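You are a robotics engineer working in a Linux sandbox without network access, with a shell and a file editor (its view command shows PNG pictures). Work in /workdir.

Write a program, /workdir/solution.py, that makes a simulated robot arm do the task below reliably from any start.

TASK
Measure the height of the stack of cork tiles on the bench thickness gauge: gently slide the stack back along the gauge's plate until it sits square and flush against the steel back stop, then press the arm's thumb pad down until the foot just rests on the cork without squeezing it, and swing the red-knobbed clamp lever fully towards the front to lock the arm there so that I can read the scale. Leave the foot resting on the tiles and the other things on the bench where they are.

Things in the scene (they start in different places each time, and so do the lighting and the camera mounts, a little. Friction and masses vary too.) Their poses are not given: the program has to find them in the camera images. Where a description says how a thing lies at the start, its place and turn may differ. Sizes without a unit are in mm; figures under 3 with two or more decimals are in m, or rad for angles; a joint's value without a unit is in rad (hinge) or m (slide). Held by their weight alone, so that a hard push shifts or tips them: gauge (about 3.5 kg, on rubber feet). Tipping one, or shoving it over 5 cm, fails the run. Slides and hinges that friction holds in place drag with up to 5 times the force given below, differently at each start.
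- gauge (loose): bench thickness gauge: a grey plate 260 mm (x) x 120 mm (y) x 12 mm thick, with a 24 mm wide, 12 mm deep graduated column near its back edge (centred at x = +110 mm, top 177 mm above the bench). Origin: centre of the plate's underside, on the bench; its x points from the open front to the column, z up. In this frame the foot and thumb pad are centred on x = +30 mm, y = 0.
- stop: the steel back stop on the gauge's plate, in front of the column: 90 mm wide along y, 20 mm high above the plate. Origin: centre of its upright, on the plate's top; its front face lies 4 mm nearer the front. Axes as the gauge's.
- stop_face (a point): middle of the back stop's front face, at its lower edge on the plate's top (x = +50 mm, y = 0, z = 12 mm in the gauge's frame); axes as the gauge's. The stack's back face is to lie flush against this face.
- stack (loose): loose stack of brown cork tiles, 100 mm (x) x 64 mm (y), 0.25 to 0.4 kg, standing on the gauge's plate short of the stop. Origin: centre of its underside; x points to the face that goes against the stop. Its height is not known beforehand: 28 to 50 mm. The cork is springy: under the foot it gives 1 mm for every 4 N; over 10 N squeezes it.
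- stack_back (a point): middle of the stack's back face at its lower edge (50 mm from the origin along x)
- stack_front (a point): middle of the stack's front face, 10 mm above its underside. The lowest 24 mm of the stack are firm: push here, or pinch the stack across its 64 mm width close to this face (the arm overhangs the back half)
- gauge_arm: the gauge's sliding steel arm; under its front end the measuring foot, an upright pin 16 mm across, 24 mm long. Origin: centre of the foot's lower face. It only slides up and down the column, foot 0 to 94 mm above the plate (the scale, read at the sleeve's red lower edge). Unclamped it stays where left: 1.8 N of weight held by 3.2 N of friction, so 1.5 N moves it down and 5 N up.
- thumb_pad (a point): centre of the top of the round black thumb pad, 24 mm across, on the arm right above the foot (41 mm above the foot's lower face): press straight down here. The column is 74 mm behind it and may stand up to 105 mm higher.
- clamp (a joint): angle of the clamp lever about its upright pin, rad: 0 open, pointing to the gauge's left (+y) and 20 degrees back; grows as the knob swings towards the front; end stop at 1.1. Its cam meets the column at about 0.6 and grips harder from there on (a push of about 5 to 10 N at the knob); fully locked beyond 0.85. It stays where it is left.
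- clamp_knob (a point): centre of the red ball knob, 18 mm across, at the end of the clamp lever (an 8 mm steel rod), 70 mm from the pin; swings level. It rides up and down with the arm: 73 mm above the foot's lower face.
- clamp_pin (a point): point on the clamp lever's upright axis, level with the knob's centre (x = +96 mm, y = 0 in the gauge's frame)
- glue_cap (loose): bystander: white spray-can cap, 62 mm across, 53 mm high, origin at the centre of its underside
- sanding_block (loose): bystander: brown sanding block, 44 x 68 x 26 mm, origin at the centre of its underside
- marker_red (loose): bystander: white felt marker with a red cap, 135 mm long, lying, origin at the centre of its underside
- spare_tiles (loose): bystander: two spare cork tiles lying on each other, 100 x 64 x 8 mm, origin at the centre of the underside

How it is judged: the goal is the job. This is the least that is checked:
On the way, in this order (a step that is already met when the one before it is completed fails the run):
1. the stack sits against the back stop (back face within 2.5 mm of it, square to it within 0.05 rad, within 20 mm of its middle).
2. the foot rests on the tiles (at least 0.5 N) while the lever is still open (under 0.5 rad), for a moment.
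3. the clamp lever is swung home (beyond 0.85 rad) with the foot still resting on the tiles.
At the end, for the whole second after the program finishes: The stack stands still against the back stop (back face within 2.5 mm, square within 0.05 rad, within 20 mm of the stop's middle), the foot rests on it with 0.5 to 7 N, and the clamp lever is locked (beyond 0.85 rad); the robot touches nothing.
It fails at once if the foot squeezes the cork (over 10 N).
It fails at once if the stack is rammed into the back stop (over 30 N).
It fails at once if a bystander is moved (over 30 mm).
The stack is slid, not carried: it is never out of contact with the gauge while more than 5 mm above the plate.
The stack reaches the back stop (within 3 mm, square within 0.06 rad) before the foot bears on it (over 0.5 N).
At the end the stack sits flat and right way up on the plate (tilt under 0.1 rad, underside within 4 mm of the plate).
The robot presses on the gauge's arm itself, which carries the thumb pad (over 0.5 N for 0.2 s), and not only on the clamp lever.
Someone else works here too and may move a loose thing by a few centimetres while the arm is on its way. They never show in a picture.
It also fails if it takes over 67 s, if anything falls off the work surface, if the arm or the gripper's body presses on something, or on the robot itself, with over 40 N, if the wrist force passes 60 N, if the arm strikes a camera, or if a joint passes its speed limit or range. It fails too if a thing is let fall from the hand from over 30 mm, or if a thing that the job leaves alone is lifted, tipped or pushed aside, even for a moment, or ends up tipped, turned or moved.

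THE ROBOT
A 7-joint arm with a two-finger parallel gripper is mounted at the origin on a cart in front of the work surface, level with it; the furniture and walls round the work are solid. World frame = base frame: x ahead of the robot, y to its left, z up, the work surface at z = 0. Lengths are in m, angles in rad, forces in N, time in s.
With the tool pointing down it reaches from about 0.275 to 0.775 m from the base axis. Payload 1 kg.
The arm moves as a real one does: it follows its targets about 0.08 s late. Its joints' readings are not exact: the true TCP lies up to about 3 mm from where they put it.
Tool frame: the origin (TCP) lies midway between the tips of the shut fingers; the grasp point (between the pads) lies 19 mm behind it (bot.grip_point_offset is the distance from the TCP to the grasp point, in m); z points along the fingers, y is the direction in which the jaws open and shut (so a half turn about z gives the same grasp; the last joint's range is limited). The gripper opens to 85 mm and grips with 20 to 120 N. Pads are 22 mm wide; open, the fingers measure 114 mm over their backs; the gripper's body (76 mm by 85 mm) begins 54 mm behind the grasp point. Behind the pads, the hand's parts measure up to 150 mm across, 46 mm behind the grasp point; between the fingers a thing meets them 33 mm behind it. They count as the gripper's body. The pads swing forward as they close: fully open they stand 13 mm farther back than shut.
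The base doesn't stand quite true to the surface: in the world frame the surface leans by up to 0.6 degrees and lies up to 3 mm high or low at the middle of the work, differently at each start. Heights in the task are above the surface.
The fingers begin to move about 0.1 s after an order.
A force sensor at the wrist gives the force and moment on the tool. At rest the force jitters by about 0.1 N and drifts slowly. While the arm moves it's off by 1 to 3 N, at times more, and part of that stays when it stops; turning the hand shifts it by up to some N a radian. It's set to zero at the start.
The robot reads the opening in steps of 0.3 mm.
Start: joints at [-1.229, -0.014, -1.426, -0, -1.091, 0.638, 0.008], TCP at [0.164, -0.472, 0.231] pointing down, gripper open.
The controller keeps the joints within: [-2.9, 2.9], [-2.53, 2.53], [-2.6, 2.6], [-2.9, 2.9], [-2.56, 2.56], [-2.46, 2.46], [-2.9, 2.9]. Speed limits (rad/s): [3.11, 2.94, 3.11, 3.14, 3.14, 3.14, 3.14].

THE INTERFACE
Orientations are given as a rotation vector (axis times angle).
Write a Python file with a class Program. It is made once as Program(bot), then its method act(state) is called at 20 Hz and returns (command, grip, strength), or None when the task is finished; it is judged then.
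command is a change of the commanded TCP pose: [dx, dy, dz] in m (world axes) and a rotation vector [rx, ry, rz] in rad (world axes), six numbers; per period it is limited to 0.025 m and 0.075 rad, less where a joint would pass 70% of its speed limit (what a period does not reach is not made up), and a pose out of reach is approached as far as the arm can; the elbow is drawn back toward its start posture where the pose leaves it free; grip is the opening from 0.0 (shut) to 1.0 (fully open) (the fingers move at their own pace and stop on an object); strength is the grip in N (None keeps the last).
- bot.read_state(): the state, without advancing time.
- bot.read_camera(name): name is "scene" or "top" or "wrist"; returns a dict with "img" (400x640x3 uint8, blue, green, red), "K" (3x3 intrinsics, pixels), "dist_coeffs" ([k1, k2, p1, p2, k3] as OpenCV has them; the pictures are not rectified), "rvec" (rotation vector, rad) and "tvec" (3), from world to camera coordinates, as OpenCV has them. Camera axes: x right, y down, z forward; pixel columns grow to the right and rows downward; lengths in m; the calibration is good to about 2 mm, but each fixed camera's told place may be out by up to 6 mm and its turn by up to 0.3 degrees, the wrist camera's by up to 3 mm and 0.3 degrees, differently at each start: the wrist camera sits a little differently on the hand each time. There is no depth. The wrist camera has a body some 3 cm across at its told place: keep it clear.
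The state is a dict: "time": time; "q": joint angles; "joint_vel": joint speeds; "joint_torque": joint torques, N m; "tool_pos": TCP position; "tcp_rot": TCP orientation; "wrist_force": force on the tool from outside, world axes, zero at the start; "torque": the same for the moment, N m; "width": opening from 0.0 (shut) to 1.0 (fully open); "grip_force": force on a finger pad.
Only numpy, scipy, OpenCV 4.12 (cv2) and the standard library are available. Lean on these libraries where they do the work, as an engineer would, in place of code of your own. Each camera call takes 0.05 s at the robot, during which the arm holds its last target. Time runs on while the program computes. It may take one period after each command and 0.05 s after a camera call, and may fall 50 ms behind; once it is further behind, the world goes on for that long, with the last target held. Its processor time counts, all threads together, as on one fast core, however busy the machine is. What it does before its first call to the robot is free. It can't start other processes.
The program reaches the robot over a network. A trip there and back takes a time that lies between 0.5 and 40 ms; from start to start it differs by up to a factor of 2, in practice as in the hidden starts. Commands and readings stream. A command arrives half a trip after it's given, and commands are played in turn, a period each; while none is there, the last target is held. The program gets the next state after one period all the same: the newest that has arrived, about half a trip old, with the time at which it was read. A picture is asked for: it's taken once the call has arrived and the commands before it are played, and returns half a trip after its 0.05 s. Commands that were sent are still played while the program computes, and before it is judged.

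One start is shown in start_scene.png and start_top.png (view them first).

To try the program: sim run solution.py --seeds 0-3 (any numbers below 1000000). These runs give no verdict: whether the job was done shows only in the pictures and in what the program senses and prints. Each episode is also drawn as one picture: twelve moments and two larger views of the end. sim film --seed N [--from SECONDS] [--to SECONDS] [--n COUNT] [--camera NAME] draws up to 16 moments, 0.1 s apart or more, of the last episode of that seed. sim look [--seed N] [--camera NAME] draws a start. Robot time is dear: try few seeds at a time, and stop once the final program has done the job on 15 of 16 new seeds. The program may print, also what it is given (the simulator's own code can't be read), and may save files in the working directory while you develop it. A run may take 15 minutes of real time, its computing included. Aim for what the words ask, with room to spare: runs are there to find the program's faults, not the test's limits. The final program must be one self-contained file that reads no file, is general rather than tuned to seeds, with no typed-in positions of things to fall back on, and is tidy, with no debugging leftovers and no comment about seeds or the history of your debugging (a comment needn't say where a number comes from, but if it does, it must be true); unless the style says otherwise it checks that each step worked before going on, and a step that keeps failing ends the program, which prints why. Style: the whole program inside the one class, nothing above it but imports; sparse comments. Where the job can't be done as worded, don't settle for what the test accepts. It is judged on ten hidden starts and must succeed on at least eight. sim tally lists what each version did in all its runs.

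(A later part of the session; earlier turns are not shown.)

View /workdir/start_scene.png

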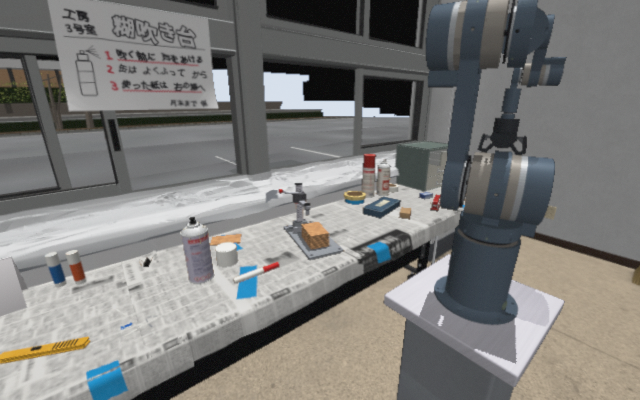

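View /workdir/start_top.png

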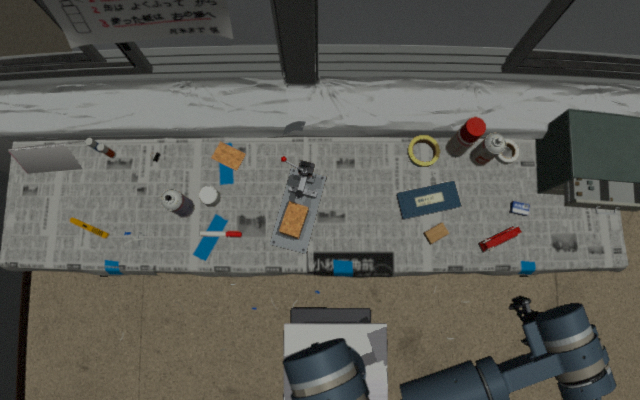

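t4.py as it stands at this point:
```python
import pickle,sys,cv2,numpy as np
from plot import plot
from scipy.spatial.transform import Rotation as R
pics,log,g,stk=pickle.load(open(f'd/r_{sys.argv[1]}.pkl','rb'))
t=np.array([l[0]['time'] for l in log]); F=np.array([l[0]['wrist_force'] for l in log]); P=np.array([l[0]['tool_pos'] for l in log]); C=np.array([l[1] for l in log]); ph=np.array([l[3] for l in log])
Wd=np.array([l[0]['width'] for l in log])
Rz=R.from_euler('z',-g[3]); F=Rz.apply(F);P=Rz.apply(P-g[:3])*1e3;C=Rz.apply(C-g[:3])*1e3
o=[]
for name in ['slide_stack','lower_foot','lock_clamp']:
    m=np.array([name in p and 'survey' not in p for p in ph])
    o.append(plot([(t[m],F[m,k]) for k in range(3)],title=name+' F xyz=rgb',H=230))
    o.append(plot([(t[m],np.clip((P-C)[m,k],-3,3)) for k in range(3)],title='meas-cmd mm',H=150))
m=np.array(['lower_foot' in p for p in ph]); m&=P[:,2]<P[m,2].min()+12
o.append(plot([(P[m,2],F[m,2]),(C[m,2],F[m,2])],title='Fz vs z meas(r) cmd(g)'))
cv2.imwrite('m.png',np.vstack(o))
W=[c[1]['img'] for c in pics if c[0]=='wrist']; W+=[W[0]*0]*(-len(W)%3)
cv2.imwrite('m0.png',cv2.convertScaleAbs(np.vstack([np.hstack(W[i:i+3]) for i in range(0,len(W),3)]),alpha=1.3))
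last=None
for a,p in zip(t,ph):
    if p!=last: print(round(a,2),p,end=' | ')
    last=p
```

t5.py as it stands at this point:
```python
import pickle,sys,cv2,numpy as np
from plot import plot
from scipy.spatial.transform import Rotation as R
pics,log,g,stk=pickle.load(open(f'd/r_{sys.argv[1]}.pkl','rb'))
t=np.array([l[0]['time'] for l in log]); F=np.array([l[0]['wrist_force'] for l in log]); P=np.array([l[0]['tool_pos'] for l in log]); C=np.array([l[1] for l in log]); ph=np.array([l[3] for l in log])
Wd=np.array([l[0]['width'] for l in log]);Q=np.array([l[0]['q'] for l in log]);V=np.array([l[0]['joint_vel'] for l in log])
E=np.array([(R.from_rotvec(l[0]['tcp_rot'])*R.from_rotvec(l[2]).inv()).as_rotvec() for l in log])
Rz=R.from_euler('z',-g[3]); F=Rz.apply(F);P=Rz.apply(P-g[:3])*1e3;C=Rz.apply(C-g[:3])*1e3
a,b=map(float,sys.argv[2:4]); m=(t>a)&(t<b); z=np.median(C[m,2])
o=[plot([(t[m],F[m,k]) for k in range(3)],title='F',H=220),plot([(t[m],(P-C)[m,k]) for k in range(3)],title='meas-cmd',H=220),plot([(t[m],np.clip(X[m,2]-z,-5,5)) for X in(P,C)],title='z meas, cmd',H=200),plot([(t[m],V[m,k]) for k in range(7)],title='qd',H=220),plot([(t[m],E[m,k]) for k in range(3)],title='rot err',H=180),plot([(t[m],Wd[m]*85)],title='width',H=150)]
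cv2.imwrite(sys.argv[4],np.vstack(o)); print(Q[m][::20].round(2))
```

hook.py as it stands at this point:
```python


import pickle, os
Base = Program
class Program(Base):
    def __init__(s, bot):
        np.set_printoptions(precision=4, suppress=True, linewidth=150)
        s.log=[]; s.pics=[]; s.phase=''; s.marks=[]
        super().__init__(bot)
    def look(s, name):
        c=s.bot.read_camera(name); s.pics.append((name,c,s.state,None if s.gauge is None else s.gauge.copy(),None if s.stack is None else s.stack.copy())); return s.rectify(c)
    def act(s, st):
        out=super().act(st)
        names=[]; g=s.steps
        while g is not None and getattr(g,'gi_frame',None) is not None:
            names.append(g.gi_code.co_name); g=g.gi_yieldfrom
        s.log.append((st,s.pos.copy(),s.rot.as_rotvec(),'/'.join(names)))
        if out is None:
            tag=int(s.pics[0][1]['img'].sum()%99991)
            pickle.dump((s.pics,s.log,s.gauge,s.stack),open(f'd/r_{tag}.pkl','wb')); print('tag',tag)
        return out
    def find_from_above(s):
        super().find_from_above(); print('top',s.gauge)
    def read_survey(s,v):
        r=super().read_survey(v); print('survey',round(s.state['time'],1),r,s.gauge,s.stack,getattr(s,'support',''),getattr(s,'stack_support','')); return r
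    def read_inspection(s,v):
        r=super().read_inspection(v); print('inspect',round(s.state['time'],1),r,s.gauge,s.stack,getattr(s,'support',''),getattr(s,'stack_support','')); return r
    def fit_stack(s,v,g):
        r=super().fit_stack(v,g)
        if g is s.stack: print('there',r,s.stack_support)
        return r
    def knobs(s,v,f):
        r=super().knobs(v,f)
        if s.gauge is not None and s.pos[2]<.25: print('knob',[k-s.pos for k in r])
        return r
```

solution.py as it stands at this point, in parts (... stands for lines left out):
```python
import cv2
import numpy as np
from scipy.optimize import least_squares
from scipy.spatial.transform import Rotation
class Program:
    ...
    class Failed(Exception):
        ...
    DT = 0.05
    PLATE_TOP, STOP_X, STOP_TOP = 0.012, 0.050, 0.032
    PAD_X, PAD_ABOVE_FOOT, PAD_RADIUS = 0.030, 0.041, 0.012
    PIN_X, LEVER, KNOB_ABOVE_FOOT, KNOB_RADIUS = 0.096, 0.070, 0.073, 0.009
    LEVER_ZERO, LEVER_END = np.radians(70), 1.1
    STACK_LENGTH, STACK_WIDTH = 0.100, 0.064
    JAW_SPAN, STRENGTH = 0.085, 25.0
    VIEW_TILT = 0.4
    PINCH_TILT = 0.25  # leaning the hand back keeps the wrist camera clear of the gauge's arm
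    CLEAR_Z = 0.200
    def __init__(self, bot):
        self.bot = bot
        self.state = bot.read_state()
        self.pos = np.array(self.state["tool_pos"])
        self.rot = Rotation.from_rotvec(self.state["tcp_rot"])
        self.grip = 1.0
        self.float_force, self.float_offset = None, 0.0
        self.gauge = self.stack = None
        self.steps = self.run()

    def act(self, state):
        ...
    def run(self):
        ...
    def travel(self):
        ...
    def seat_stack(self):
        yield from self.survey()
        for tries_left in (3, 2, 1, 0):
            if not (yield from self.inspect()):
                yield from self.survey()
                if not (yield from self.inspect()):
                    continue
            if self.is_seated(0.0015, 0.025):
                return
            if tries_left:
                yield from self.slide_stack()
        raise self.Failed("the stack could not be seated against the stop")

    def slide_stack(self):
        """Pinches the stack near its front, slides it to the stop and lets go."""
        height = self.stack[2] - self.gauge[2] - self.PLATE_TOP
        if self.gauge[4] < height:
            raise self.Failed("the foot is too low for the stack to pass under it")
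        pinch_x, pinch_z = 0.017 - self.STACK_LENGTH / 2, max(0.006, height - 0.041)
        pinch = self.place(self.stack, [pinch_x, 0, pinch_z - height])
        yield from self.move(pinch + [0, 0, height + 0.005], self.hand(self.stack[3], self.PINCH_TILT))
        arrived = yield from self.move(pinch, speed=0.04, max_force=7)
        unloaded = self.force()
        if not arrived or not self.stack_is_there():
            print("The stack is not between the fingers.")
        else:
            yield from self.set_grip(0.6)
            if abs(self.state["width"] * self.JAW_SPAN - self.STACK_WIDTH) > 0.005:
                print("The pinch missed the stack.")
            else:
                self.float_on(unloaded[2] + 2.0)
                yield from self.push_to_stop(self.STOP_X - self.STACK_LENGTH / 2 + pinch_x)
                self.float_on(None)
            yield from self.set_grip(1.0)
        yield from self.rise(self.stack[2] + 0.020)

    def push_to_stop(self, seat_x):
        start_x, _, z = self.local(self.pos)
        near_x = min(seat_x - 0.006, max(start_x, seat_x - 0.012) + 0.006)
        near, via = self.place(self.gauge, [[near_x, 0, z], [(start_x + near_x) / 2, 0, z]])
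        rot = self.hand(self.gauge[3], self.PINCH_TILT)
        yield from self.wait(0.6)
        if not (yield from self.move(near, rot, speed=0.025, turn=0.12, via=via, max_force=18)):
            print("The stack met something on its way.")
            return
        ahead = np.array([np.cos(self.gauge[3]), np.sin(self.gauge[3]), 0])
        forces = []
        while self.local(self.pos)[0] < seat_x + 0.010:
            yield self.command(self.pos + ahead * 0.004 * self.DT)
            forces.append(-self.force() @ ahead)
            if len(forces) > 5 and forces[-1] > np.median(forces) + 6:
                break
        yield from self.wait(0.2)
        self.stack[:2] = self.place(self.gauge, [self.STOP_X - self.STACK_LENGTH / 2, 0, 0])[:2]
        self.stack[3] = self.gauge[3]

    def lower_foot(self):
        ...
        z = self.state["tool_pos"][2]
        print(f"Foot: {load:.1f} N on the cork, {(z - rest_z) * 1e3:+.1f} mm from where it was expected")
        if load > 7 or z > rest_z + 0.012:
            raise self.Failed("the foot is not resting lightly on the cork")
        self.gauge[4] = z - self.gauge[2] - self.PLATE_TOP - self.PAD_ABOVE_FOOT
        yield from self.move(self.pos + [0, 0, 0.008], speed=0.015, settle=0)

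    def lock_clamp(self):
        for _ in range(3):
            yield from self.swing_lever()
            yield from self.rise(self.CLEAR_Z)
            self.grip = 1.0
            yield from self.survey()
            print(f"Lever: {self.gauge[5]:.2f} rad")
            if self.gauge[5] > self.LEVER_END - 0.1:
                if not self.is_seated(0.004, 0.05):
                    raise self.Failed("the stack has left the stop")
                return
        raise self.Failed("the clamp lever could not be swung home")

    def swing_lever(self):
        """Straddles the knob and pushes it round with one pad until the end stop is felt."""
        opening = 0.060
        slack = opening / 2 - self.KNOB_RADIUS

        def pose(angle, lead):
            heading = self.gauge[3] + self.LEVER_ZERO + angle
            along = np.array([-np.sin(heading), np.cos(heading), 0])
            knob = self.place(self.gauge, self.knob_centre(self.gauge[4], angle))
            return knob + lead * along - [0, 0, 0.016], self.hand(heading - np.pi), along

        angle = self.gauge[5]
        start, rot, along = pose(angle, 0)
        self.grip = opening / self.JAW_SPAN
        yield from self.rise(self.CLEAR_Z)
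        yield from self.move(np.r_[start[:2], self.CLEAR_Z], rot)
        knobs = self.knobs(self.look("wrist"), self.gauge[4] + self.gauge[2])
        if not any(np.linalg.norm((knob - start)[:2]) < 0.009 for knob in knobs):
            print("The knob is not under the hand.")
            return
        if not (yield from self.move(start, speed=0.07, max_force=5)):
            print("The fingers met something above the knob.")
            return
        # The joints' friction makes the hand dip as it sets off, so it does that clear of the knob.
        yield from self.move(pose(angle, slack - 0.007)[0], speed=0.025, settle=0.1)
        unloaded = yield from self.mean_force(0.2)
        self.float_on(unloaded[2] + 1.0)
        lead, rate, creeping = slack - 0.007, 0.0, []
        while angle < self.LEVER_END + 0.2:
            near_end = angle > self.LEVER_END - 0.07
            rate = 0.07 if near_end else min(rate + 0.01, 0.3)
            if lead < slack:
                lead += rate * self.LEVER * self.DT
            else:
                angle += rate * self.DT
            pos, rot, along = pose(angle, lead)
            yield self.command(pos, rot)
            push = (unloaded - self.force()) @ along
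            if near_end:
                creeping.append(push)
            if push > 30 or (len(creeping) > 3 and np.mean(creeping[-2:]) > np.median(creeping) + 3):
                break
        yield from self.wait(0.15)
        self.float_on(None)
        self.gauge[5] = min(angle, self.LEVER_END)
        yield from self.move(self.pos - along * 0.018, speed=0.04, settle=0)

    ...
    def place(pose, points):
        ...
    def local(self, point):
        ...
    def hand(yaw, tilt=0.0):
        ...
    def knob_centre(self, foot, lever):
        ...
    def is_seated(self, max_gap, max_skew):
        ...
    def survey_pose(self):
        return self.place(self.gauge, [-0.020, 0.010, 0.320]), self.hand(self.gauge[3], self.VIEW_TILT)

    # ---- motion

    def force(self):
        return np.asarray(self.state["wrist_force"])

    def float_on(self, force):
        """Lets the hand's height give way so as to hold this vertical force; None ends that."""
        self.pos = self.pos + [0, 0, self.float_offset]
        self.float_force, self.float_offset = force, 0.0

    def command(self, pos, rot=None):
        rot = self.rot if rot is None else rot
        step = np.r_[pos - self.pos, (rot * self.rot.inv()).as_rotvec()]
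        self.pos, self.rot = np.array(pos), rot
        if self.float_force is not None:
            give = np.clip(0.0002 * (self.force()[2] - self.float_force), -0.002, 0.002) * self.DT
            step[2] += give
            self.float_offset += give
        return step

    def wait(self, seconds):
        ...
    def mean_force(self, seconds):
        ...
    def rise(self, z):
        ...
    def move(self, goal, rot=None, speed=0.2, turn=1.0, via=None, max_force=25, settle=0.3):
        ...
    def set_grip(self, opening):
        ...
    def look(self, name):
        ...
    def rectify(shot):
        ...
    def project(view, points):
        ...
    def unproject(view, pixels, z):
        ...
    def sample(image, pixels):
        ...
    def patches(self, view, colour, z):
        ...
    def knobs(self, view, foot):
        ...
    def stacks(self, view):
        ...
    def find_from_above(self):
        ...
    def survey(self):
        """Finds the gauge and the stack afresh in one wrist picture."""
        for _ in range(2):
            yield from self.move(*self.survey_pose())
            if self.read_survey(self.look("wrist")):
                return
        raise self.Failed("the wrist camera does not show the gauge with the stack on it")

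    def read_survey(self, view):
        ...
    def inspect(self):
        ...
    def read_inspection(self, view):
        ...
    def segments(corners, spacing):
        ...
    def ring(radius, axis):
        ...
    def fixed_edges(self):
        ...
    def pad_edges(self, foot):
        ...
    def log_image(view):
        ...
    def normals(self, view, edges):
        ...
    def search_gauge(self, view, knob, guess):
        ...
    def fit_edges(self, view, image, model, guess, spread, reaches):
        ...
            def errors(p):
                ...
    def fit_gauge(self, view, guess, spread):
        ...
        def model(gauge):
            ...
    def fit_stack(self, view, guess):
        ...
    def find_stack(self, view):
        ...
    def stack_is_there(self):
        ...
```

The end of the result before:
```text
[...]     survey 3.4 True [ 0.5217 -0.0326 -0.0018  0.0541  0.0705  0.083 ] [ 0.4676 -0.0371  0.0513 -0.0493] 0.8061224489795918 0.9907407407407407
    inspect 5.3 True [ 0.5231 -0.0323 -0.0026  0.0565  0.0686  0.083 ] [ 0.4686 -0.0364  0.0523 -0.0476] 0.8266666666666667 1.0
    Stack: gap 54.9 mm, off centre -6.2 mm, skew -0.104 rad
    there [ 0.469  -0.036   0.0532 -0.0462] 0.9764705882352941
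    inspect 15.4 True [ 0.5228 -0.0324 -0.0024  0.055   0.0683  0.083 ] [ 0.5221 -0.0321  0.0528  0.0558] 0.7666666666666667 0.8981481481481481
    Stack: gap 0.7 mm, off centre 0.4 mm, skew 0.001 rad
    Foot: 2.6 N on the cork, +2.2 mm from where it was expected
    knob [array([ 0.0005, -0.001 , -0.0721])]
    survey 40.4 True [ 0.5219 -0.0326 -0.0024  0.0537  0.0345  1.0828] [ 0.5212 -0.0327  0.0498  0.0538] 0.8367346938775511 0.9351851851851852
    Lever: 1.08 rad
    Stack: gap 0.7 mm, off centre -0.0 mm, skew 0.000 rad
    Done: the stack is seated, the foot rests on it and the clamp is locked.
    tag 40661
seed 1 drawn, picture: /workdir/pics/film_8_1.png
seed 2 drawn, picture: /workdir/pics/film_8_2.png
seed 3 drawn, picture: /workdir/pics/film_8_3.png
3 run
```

```bash
cd /workdir; python3 t4.py 61706 >/dev/null; cp m.png m2.png; python3 t5.py 56676 7 13 m1.png; python3 t4.py 40661 >/dev/null
```

View /workdir/m1.png

View /workdir/m2.png

View /workdir/m.png

```text
[[ 0.27 -0.19 -1.98 -0.05 -0.95  0.15  0.21]
 [ 0.27 -0.13 -2.02 -0.05 -0.9   0.1   0.21]
 [ 0.27 -0.13 -2.02 -0.06 -0.9   0.1   0.21]
 [ 0.26 -0.12 -2.01 -0.05 -0.89  0.11  0.17]
 [ 0.22 -0.05 -1.94 -0.01 -0.86  0.13  0.04]
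 [ 0.22 -0.13 -1.9  -0.01 -0.92  0.19  0.03]]
```

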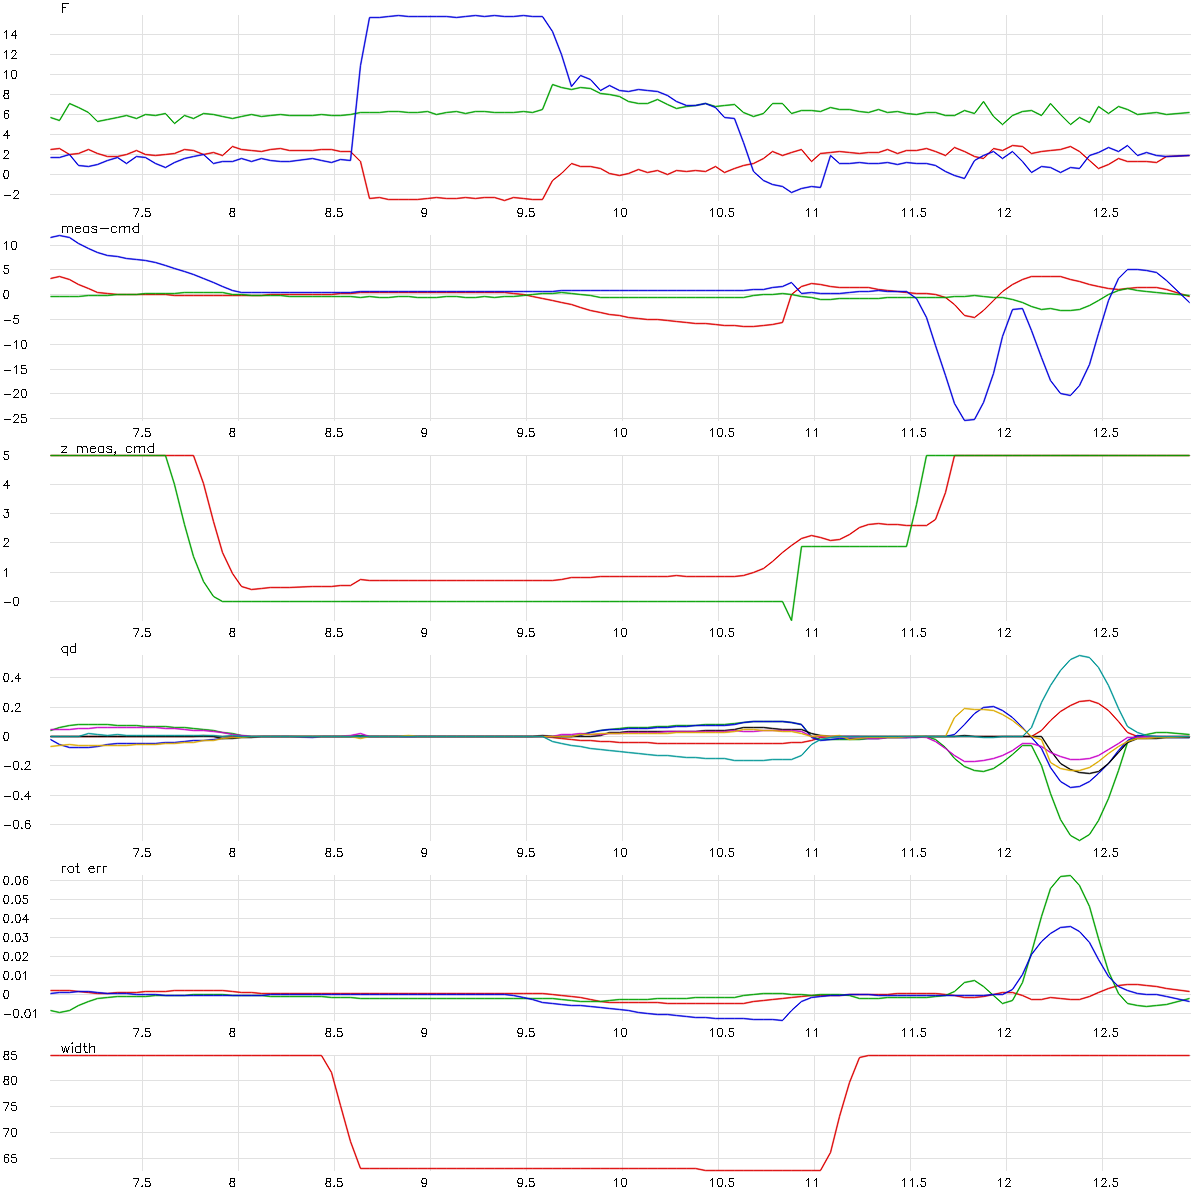

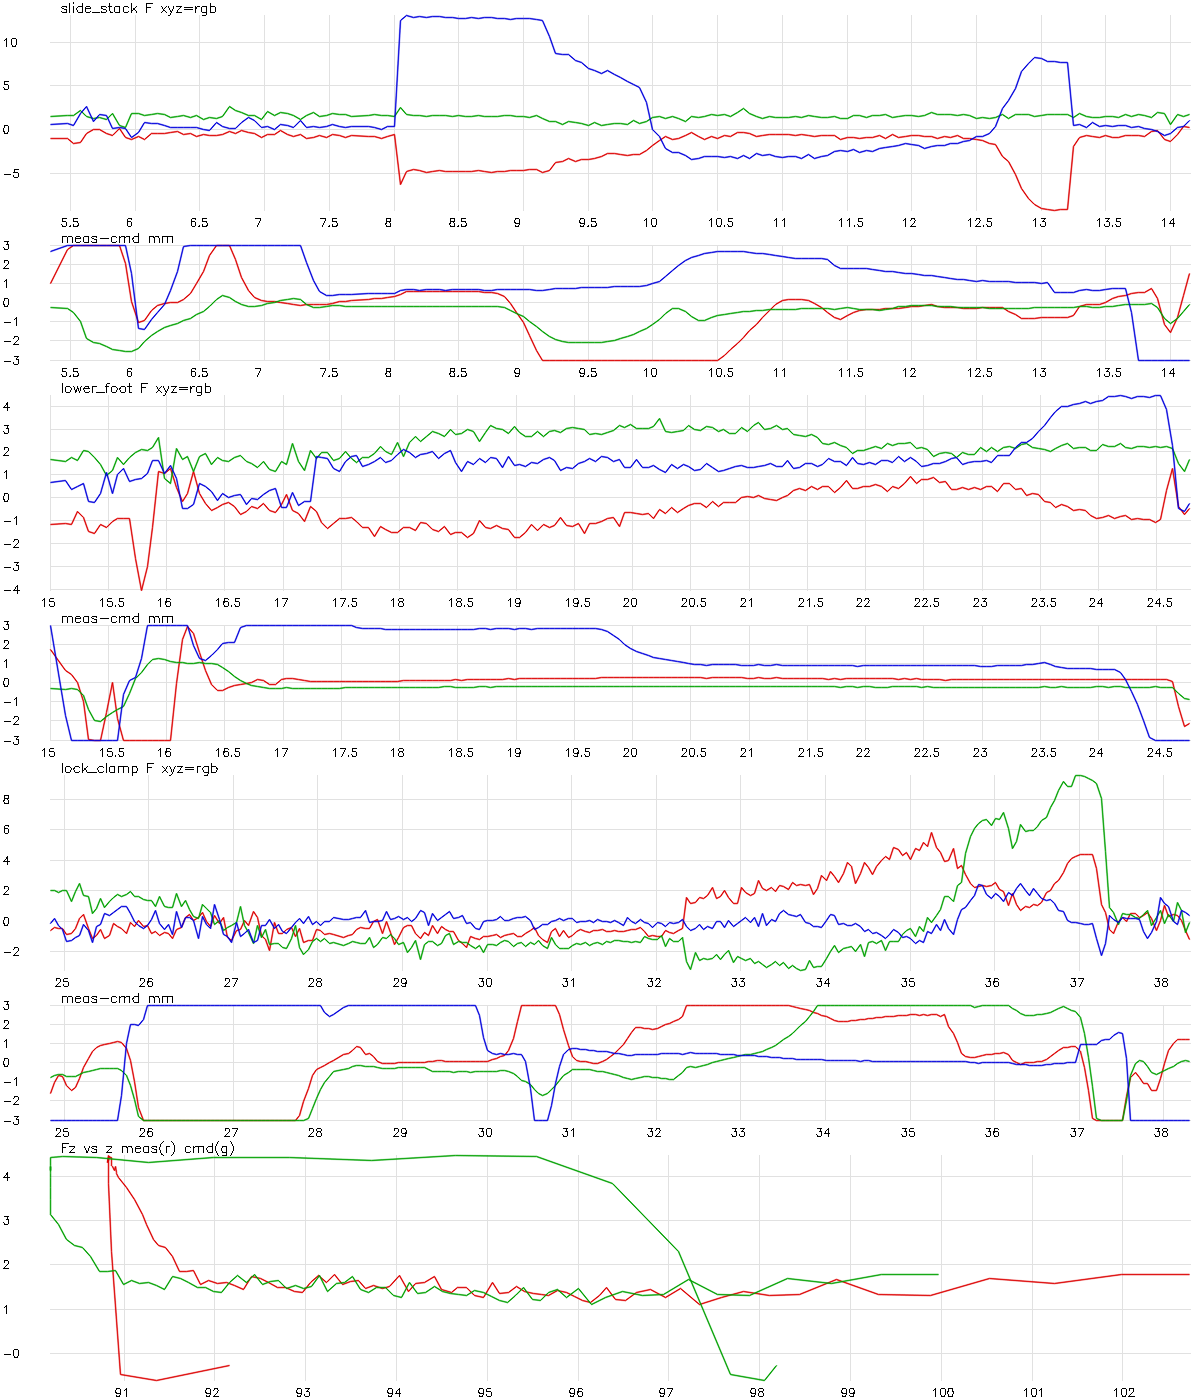

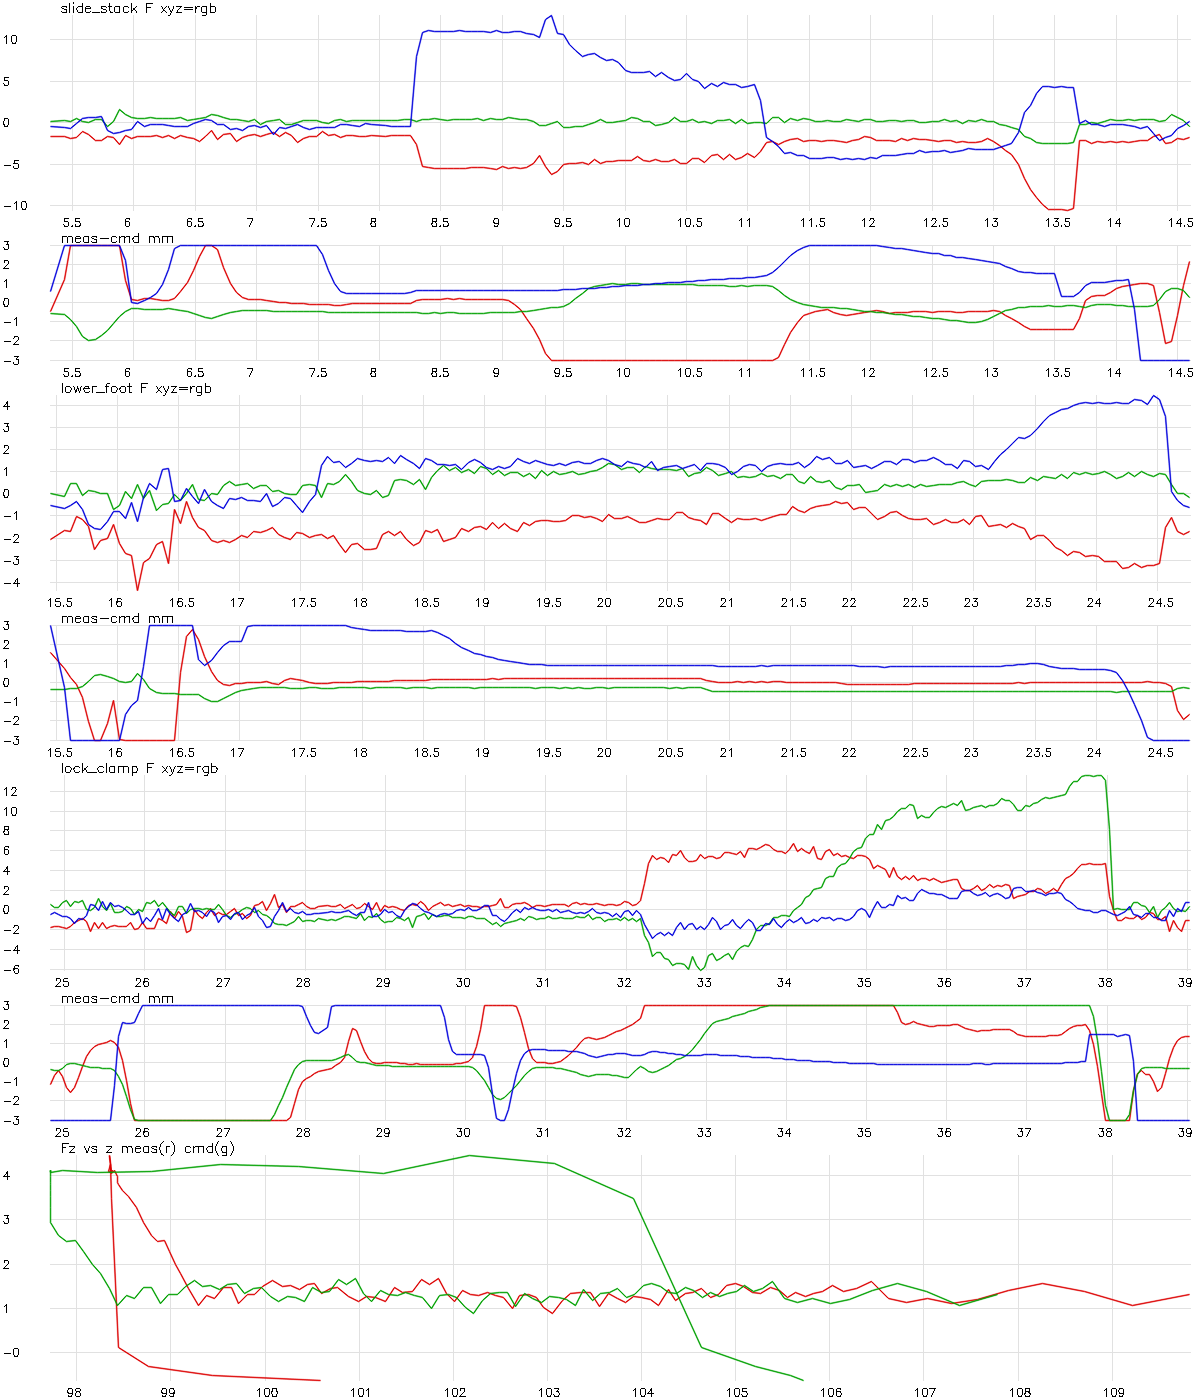

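```bash
cd /workdir; cat > t6.py <<'E'
import pickle,sys,glob,numpy as np
for tag in sys.argv[1:]:
    pics,log,g,stk=pickle.load(open(f'd/r_{tag}.pkl','rb'))
    t=np.array([l[0]['time'] for l in log]); F=np.array([l[0]['wrist_force'] for l in log]); P=np.array([l[0]['tool_pos'] for l in log]); ph=np.array([l[3] for l in log])
    i=np.where(ph=='run/lower_foot')[0]
    if not len(i): print(tag,'no press'); continue
    f0=F[i[0]-5:i[0]+4,2].mean(); k=i[np.argmax((F[i,2]>f0+1)&(F[i+1,2]>f0+1))]
    pre=[p for p in pics if p[2]['time']<t[i[0]]][-1]; post=[p for p in pics if p[2]['time']>t[i[0]]][0]
    G=pre[3]; S=post[4]
    base=np.median(F[k:i[-1],2]); j=np.where(np.char.startswith(ph,'run/lower_foot'))[0]; j=j[j>k]
    sl=np.char.find(ph,'push_to_stop')>=0; a=np.where(sl)[0][0]; u=F[np.where(np.char.find(ph,'slide_stack/set_grip')>=0)[0][0],2]
    sw=np.where(ph=='run/lock_clamp/swing_lever')[0]; fz=F[sw,2]-F[sw[0]-4:sw[0],2].mean(); fz=np.convolve(fz,np.ones(3)/3,'valid')
    print(tag,'touch-padest %.1f'%((P[k,2]-(G[2]+.053+G[4]))*1e3),'travel %.1f'%((P[k,2]-P[j,2].min())*1e3),'slideF %.1f peak %.1f'%(base-f0,F[j,2].max()-base),'h %.1f'%((S[2]-G[2]-.012)*1e3),'| slide Fz %.1f..%.1f'%(F[sl,2].min()-u,F[sl,2].max()-u),'| swing Fz %.1f..%.1f'%(fz.min(),fz.max()), 'gauge shift',((g-pics[2][3])[:2]*1e3).round(1))
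E
python3 t6.py 56676 61706 40661
```

```text
56676 touch-padest 2.3 travel 31.0 slideF 1.7 peak 2.9 h 40.0 | slide Fz -3.0..15.0 | swing Fz -1.6..2.2 gauge shift [0.4 0. ]
61706 touch-padest 5.1 travel 49.2 slideF 1.5 peak 2.9 h 33.0 | slide Fz -3.7..12.6 | swing Fz -1.3..2.2 gauge shift [-0.1 -0.1]
40661 touch-padest 5.2 travel 28.4 slideF 1.7 peak 3.1 h 43.3 | slide Fz -4.2..13.2 | swing Fz -2.6..2.2 gauge shift [0.2 0. ]
```

```bash
cd /workdir; cat > ed.py <<'E'
s=open('solution.py').read()
def rep(a,b):
    global s
    assert s.count(a)==1,a
    s=s.replace(a,b)
a=s.index('    def push_to_stop'); b=s.index('    def lock_clamp')
s=s[:a]+'''    def push_to_stop(self, pinch_x):
        seat = np.r_[self.place(self.gauge, [self.STOP_X - self.STACK_LENGTH / 2, 0, 0])[:2], self.stack[2], self.gauge[3]]
        ahead = np.array([np.cos(seat[3]), np.sin(seat[3]), 0])
        home = np.r_[self.place(seat, [pinch_x, 0, 0])[:2], self.pos[2]]
        near = home - 0.006 * ahead
        via = near - ahead * ((near - self.pos) @ ahead) / 2
        if not (yield from self.move(near, self.hand(seat[3], self.PINCH_TILT), speed=0.025, turn=0.12, via=via, max_force=14)):
            print("The stack met something on its way.")
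            return
        # The pads do not hold the stack quite square, so the hand turns by what is left.
        seen = self.fit_stack(self.look("wrist"), seat - np.r_[0.006 * ahead, 0])
        if seen is not None:
            rot = self.hand(seat[3] + np.clip(seat[3] - seen[3], -0.05, 0.05), self.PINCH_TILT)
            yield from self.move(near + 0.001 * ahead, rot, settle=0)
        forces = []
        while (self.pos - home) @ ahead < 0.010:
            yield self.command(self.pos + ahead * 0.004 * self.DT)
            forces.append(-self.force() @ ahead)
            if len(forces) > 3 and forces[-1] > np.median(forces) + 6:
                break
        yield from self.wait(0.2)
        self.stack = seat

    def lower_foot(self):
        """The force on the pad is steady while the arm slides; any rise is what the cork takes."""
        self.grip = 0.0
        touch = self.PAD_ABOVE_FOOT + 0.003  # the shut fingers meet the pad a little early
        pad = self.place(self.gauge, [self.PAD_X, 0, self.PLATE_TOP + self.gauge[4] + touch])
        rest_z = self.stack[2] + touch
        yield from self.rise(pad[2] + 0.025)
        yield from self.move(pad + [0, 0, 0.012], self.hand(self.gauge[3]), via=pad + [0, 0, 0.035], settle=0.5)
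        unloaded, sliding, load = self.force()[2], [], 0.0
        while load < 2.0:
            above = self.state["tool_pos"][2] - rest_z
            if above < -0.010:
                raise self.Failed("the foot did not meet the cork")
            if self.force()[2] > unloaded + 25:
                raise self.Failed("the gauge's arm does not slide down")
            speed = np.clip(2.0 * (above - 0.006), 0.0018, 0.015)
            yield self.command(self.pos - [0, 0, speed * self.DT])
            if above < min(0.010, pad[2] - rest_z - 0.005):
                sliding = sliding[-40:] + [self.force()[2]]
            if len(sliding) > 5 and np.mean(sliding[-2:]) > np.median(sliding) + 1.7:
                yield from self.wait(0.3)
                load = (yield from self.mean_force(0.3))[2] - np.median(sliding)
        print(f"Foot: {load:.1f} N on the cork, {above * 1e3:+.1f} mm from where it was expected")
        if load > 7:
            raise self.Failed("the foot presses too hard on the cork")
        self.gauge[4] = rest_z + above - touch - self.gauge[2] - self.PLATE_TOP
        yield from self.move(self.pos + [0, 0, 0.008], speed=0.015, settle=0)

'''+s[b:]
rep('''                self.float_on(unloaded[2] + 2.0)
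                yield from self.push_to_stop(self.STOP_X - self.STACK_LENGTH / 2 + pinch_x)
''','''                self.float_on(unloaded[2] + 8.0, gain=0.00015)  # keeps the stack on the plate
                yield from self.push_to_stop(pinch_x)
''')
rep('self.float_on(unloaded[2] + 1.0)','self.float_on(unloaded[2] + 1.2, gain=0.00035)  # so as not to drag the arm up or down')
rep('def float_on(self, force):','def float_on(self, force, gain=0.0):')
rep('self.float_force, self.float_offset = force, 0.0','self.float_force, self.float_gain, self.float_offset = force, gain, 0.0')
rep('self.float_force, self.float_offset = None, 0.0','self.float_force, self.float_gain, self.float_offset = None, 0.0, 0.0')
rep('np.clip(0.0002 * (self.force()[2] - self.float_force), -0.002, 0.002)','np.clip(self.float_gain * (self.force()[2] - self.float_force), -0.001, 0.001)')
rep('self.is_seated(0.0015, 0.025)','self.is_seated(0.002, 0.025)')
rep('''    def lock_clamp(self):
        for _ in range(3):
''','''    def lock_clamp(self):
        knob_level = self.gauge[2] + self.gauge[4]
        for _ in range(3):
            self.gauge[4] = knob_level - self.gauge[2]  # known better by touch than by sight
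''')
rep('''        for _ in range(2):
            yield from self.move(*self.survey_pose())
''','''        for extra_height in (0, 0.08):
            goal, rot = self.survey_pose()
            yield from self.move(goal + [0, 0, extra_height], rot)
''')
open('solution.py','w').write(s)
h=open('hook.py').read()
h=h.replace("if g is s.stack: print('there',r,s.stack_support)","if s.pos[2]<.06: print('there',r,s.stack_support)")
h=h.replace("print('top',s.gauge)","print('top',s.gauge,[k.round(3) for k in s.stacks(s.rectify(s.pics[0][1])) if abs(s.local(k[:3])[1])<.06])")
open('hook.py','w').write(h)
E
python3 ed.py; cat solution.py hook.py > dev.py; sim run dev.py --seeds 4-7 | tee out.txt; python3 t6.py $(grep ' tag ' out.txt | awk '{print $2}')
```

```text
seed 4: ran (41.59 s, 0.41 s of it while the program computed)
  peaks (forces smoothed over 0.04 s; joint_speed as a share of its limit): {'wrist_N': 19.95, 'joint_speed': 0.53}
  printed:
    top [ 0.5243  0.1336  0.     -0.2081  0.088   0.06  ] [array([ 0.475,  0.164,  0.05 , -0.239])]
    survey 4.1 True [ 0.537   0.1346  0.0006 -0.2421  0.0824  0.1742] [ 0.4806  0.1633  0.0576 -0.2308] 0.6887755102040817 1.0
    inspect 5.8 True [ 0.5379  0.1355  0.0008 -0.246   0.0796  0.1742] [ 0.4818  0.1644  0.0589 -0.2297] 0.6170212765957447 1.0
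    Stack: gap 61.4 mm, off centre 15.1 mm, skew 0.016 rad
    there [ 0.4814  0.1652  0.0596 -0.2294] 0.9764705882352941
    there [ 0.5314  0.1358  0.0594 -0.2465] 0.8705882352941177
    inspect 16.3 True [ 0.538   0.1354  0.0001 -0.2453  0.0817  0.1742] [ 0.5374  0.1335  0.0586 -0.2455] 0.5066666666666667 0.8981481481481481
    Stack: gap 0.1 mm, off centre -2.0 mm, skew -0.000 rad
    Foot: 2.6 N on the cork, +1.9 mm from where it was expected
    knob [array([-0.1426,  0.1122, -0.0665]), array([-0.0017, -0.0005, -0.0665])]
    survey 40.1 True [ 0.5371  0.1346  0.0009 -0.241   0.0458  1.0861] [ 0.5366  0.1324  0.0556 -0.2459] 0.7040816326530612 0.9351851851851852
    Lever: 1.09 rad
    Stack: gap -0.0 mm, off centre -2.4 mm, skew -0.005 rad
    Done: the stack is seated, the foot rests on it and the clamp is locked.
    tag 45041
seed 5: ran (44.48 s, 0.39 s of it while the program computed)
  peaks (forces smoothed over 0.04 s; joint_speed as a share of its limit): {'wrist_N': 24.43, 'joint_speed': 0.62}
  printed:
    top [ 0.5384  0.0133  0.     -0.1427  0.088   0.12  ] [array([ 0.481,  0.018,  0.05 , -0.277])]
    survey 3.6 True [ 0.5428  0.0118 -0.0002 -0.1268  0.0855  0.1067] [ 0.488   0.0161  0.0383 -0.2651] 0.8673469387755102 1.0
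    inspect 5.4 True [ 0.5434  0.0121 -0.0016 -0.1274  0.087   0.1067] [ 0.4885  0.0166  0.0386 -0.2642] 0.8843537414965986 1.0
    Stack: gap 55.6 mm, off centre -9.3 mm, skew -0.137 rad
    there [ 0.4885  0.0173  0.0389 -0.2637] 1.0
    there [ 0.536   0.011   0.0391 -0.1179] 0.9907407407407407
    inspect 15.2 True [ 0.5436  0.0124 -0.0022 -0.1268  0.0882  0.1067] [ 0.5428  0.0099  0.0385 -0.1279] 0.7733333333333333 0.9074074074074074
    Stack: gap 0.5 mm, off centre -2.6 mm, skew -0.001 rad
    Foot: 2.8 N on the cork, -0.0 mm from where it was expected
    knob [array([-0.0057, -0.0007, -0.0885])]
    survey 43.0 True [ 0.5431  0.0117 -0.001  -0.1262  0.0191  1.0847] [ 0.5422  0.0092  0.0368 -0.1264] 0.8673469387755102 0.9444444444444444
    Lever: 1.08 rad
    Stack: gap 0.5 mm, off centre -2.6 mm, skew -0.000 rad
    Done: the stack is seated, the foot rests on it and the clamp is locked.
    tag 62462
seed 6: ran (42.39 s, 0.44 s of it while the program computed)
  peaks (forces smoothed over 0.04 s; joint_speed as a share of its limit): {'wrist_N': 23.63, 'joint_speed': 0.64}
  printed:
    top [ 0.5254 -0.0239  0.     -0.0782  0.094   0.    ] [array([ 0.495, -0.021,  0.05 , -0.119])]
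    survey 3.5 True [ 0.5262 -0.0248  0.0029 -0.0688  0.0755  0.0033] [ 0.492  -0.02    0.056  -0.1217] 0.6938775510204082 1.0
    inspect 5.2 True [ 0.5275 -0.0246  0.0034 -0.0698  0.073   0.0033] [ 0.4932 -0.0192  0.0577 -0.1216] 0.85 1.0
    Stack: gap 34.6 mm, off centre 0.4 mm, skew -0.052 rad
    there [ 0.4935 -0.0188  0.0588 -0.1215] 1.0
    there [ 0.5208 -0.026   0.0586 -0.0615] 0.9069767441860465
    inspect 14.8 True [ 0.5273 -0.0247  0.0033 -0.0701  0.0733  0.0033] [ 0.527  -0.027   0.0572 -0.0704] 0.7333333333333333 0.9074074074074074
    Stack: gap 0.1 mm, off centre -2.3 mm, skew -0.000 rad
    Foot: 2.7 N on the cork, -1.6 mm from where it was expected
    knob [array([ 0.002 ,  0.0018, -0.0714])]
    survey 40.8 True [ 0.527  -0.0247 -0.0016 -0.0707  0.0391  1.0776] [ 0.5261 -0.0278  0.0546 -0.0705] 0.7142857142857143 0.9351851851851852
    Lever: 1.08 rad
    Stack: gap 0.8 mm, off centre -3.1 mm, skew 0.000 rad
    Done: the stack is seated, the foot rests on it and the clamp is locked.
    tag 58243
seed 7: ran (42.92 s, 0.35 s of it while the program computed)
  peaks (forces smoothed over 0.04 s; joint_speed as a share of its limit): {'wrist_N': 23.31, 'joint_speed': 0.52}
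  printed:
    top [ 0.5147  0.2083  0.     -0.1598  0.094   0.    ] [array([ 0.474,  0.223,  0.05 , -0.056])]
    survey 4.4 True [ 0.519   0.2082  0.0033 -0.1603  0.0773  0.0496] [ 0.4709  0.2234  0.0576 -0.0639] 0.8520408163265306 1.0
    inspect 6.1 True [ 0.52    0.2094  0.0031 -0.1592  0.0764  0.0496] [ 0.472   0.2247  0.0594 -0.0626] 0.8431372549019608 1.0
    Stack: gap 50.1 mm, off centre 12.3 mm, skew 0.097 rad
    there [ 0.4722  0.2256  0.0604 -0.0611] 1.0
    there [ 0.5132  0.2114  0.0606 -0.1599] 0.9529411764705882
    inspect 16.1 True [ 0.5199  0.2093  0.0031 -0.1591  0.0776  0.0496] [ 0.5196  0.2085  0.0596 -0.1594] 0.7733333333333333 0.8981481481481481
    Stack: gap 0.2 mm, off centre -0.9 mm, skew -0.000 rad
    Foot: 3.0 N on the cork, -0.5 mm from where it was expected
    knob [array([ 0.001 , -0.0013, -0.0679])]
    survey 41.4 True [ 0.519   0.2081  0.0042 -0.1588  0.0384  1.0833] [ 0.5184  0.2071  0.0568 -0.1596] 0.8163265306122449 0.9444444444444444
    Lever: 1.08 rad
    Stack: gap 0.4 mm, off centre -1.2 mm, skew -0.001 rad
    Done: the stack is seated, the foot rests on it and the clamp is locked.
    tag 6820
seed 4 drawn, picture: /workdir/pics/film_12_4.png
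seed 5 drawn, picture: /workdir/pics/film_12_5.png
seed 6 drawn, picture: /workdir/pics/film_12_6.png
seed 7 drawn, picture: /workdir/pics/film_12_7.png
4 run
45041 touch-padest 4.9 travel 34.1 slideF 1.6 peak 2.8 h 45.8 | slide Fz 6.2..20.5 | swing Fz -0.8..1.9 gauge shift [ 0.1 -0.1]
62462 touch-padest 3.5 travel 59.8 slideF 1.3 peak 3.0 h 28.1 | slide Fz 8.0..24.3 | swing Fz -1.4..1.7 gauge shift [ 0.3 -0.1]
58243 touch-padest -0.0 travel 30.1 slideF 1.5 peak 2.8 h 41.8 | slide Fz 8.3..25.3 | swing Fz -0.9..2.4 gauge shift [0.9 0.2]
6820 touch-padest 4.2 travel 34.0 slideF 1.6 peak 3.0 h 44.5 | slide Fz 7.7..22.9 | swing Fz -0.5..1.4 gauge shift [-0.  -0.1]
```

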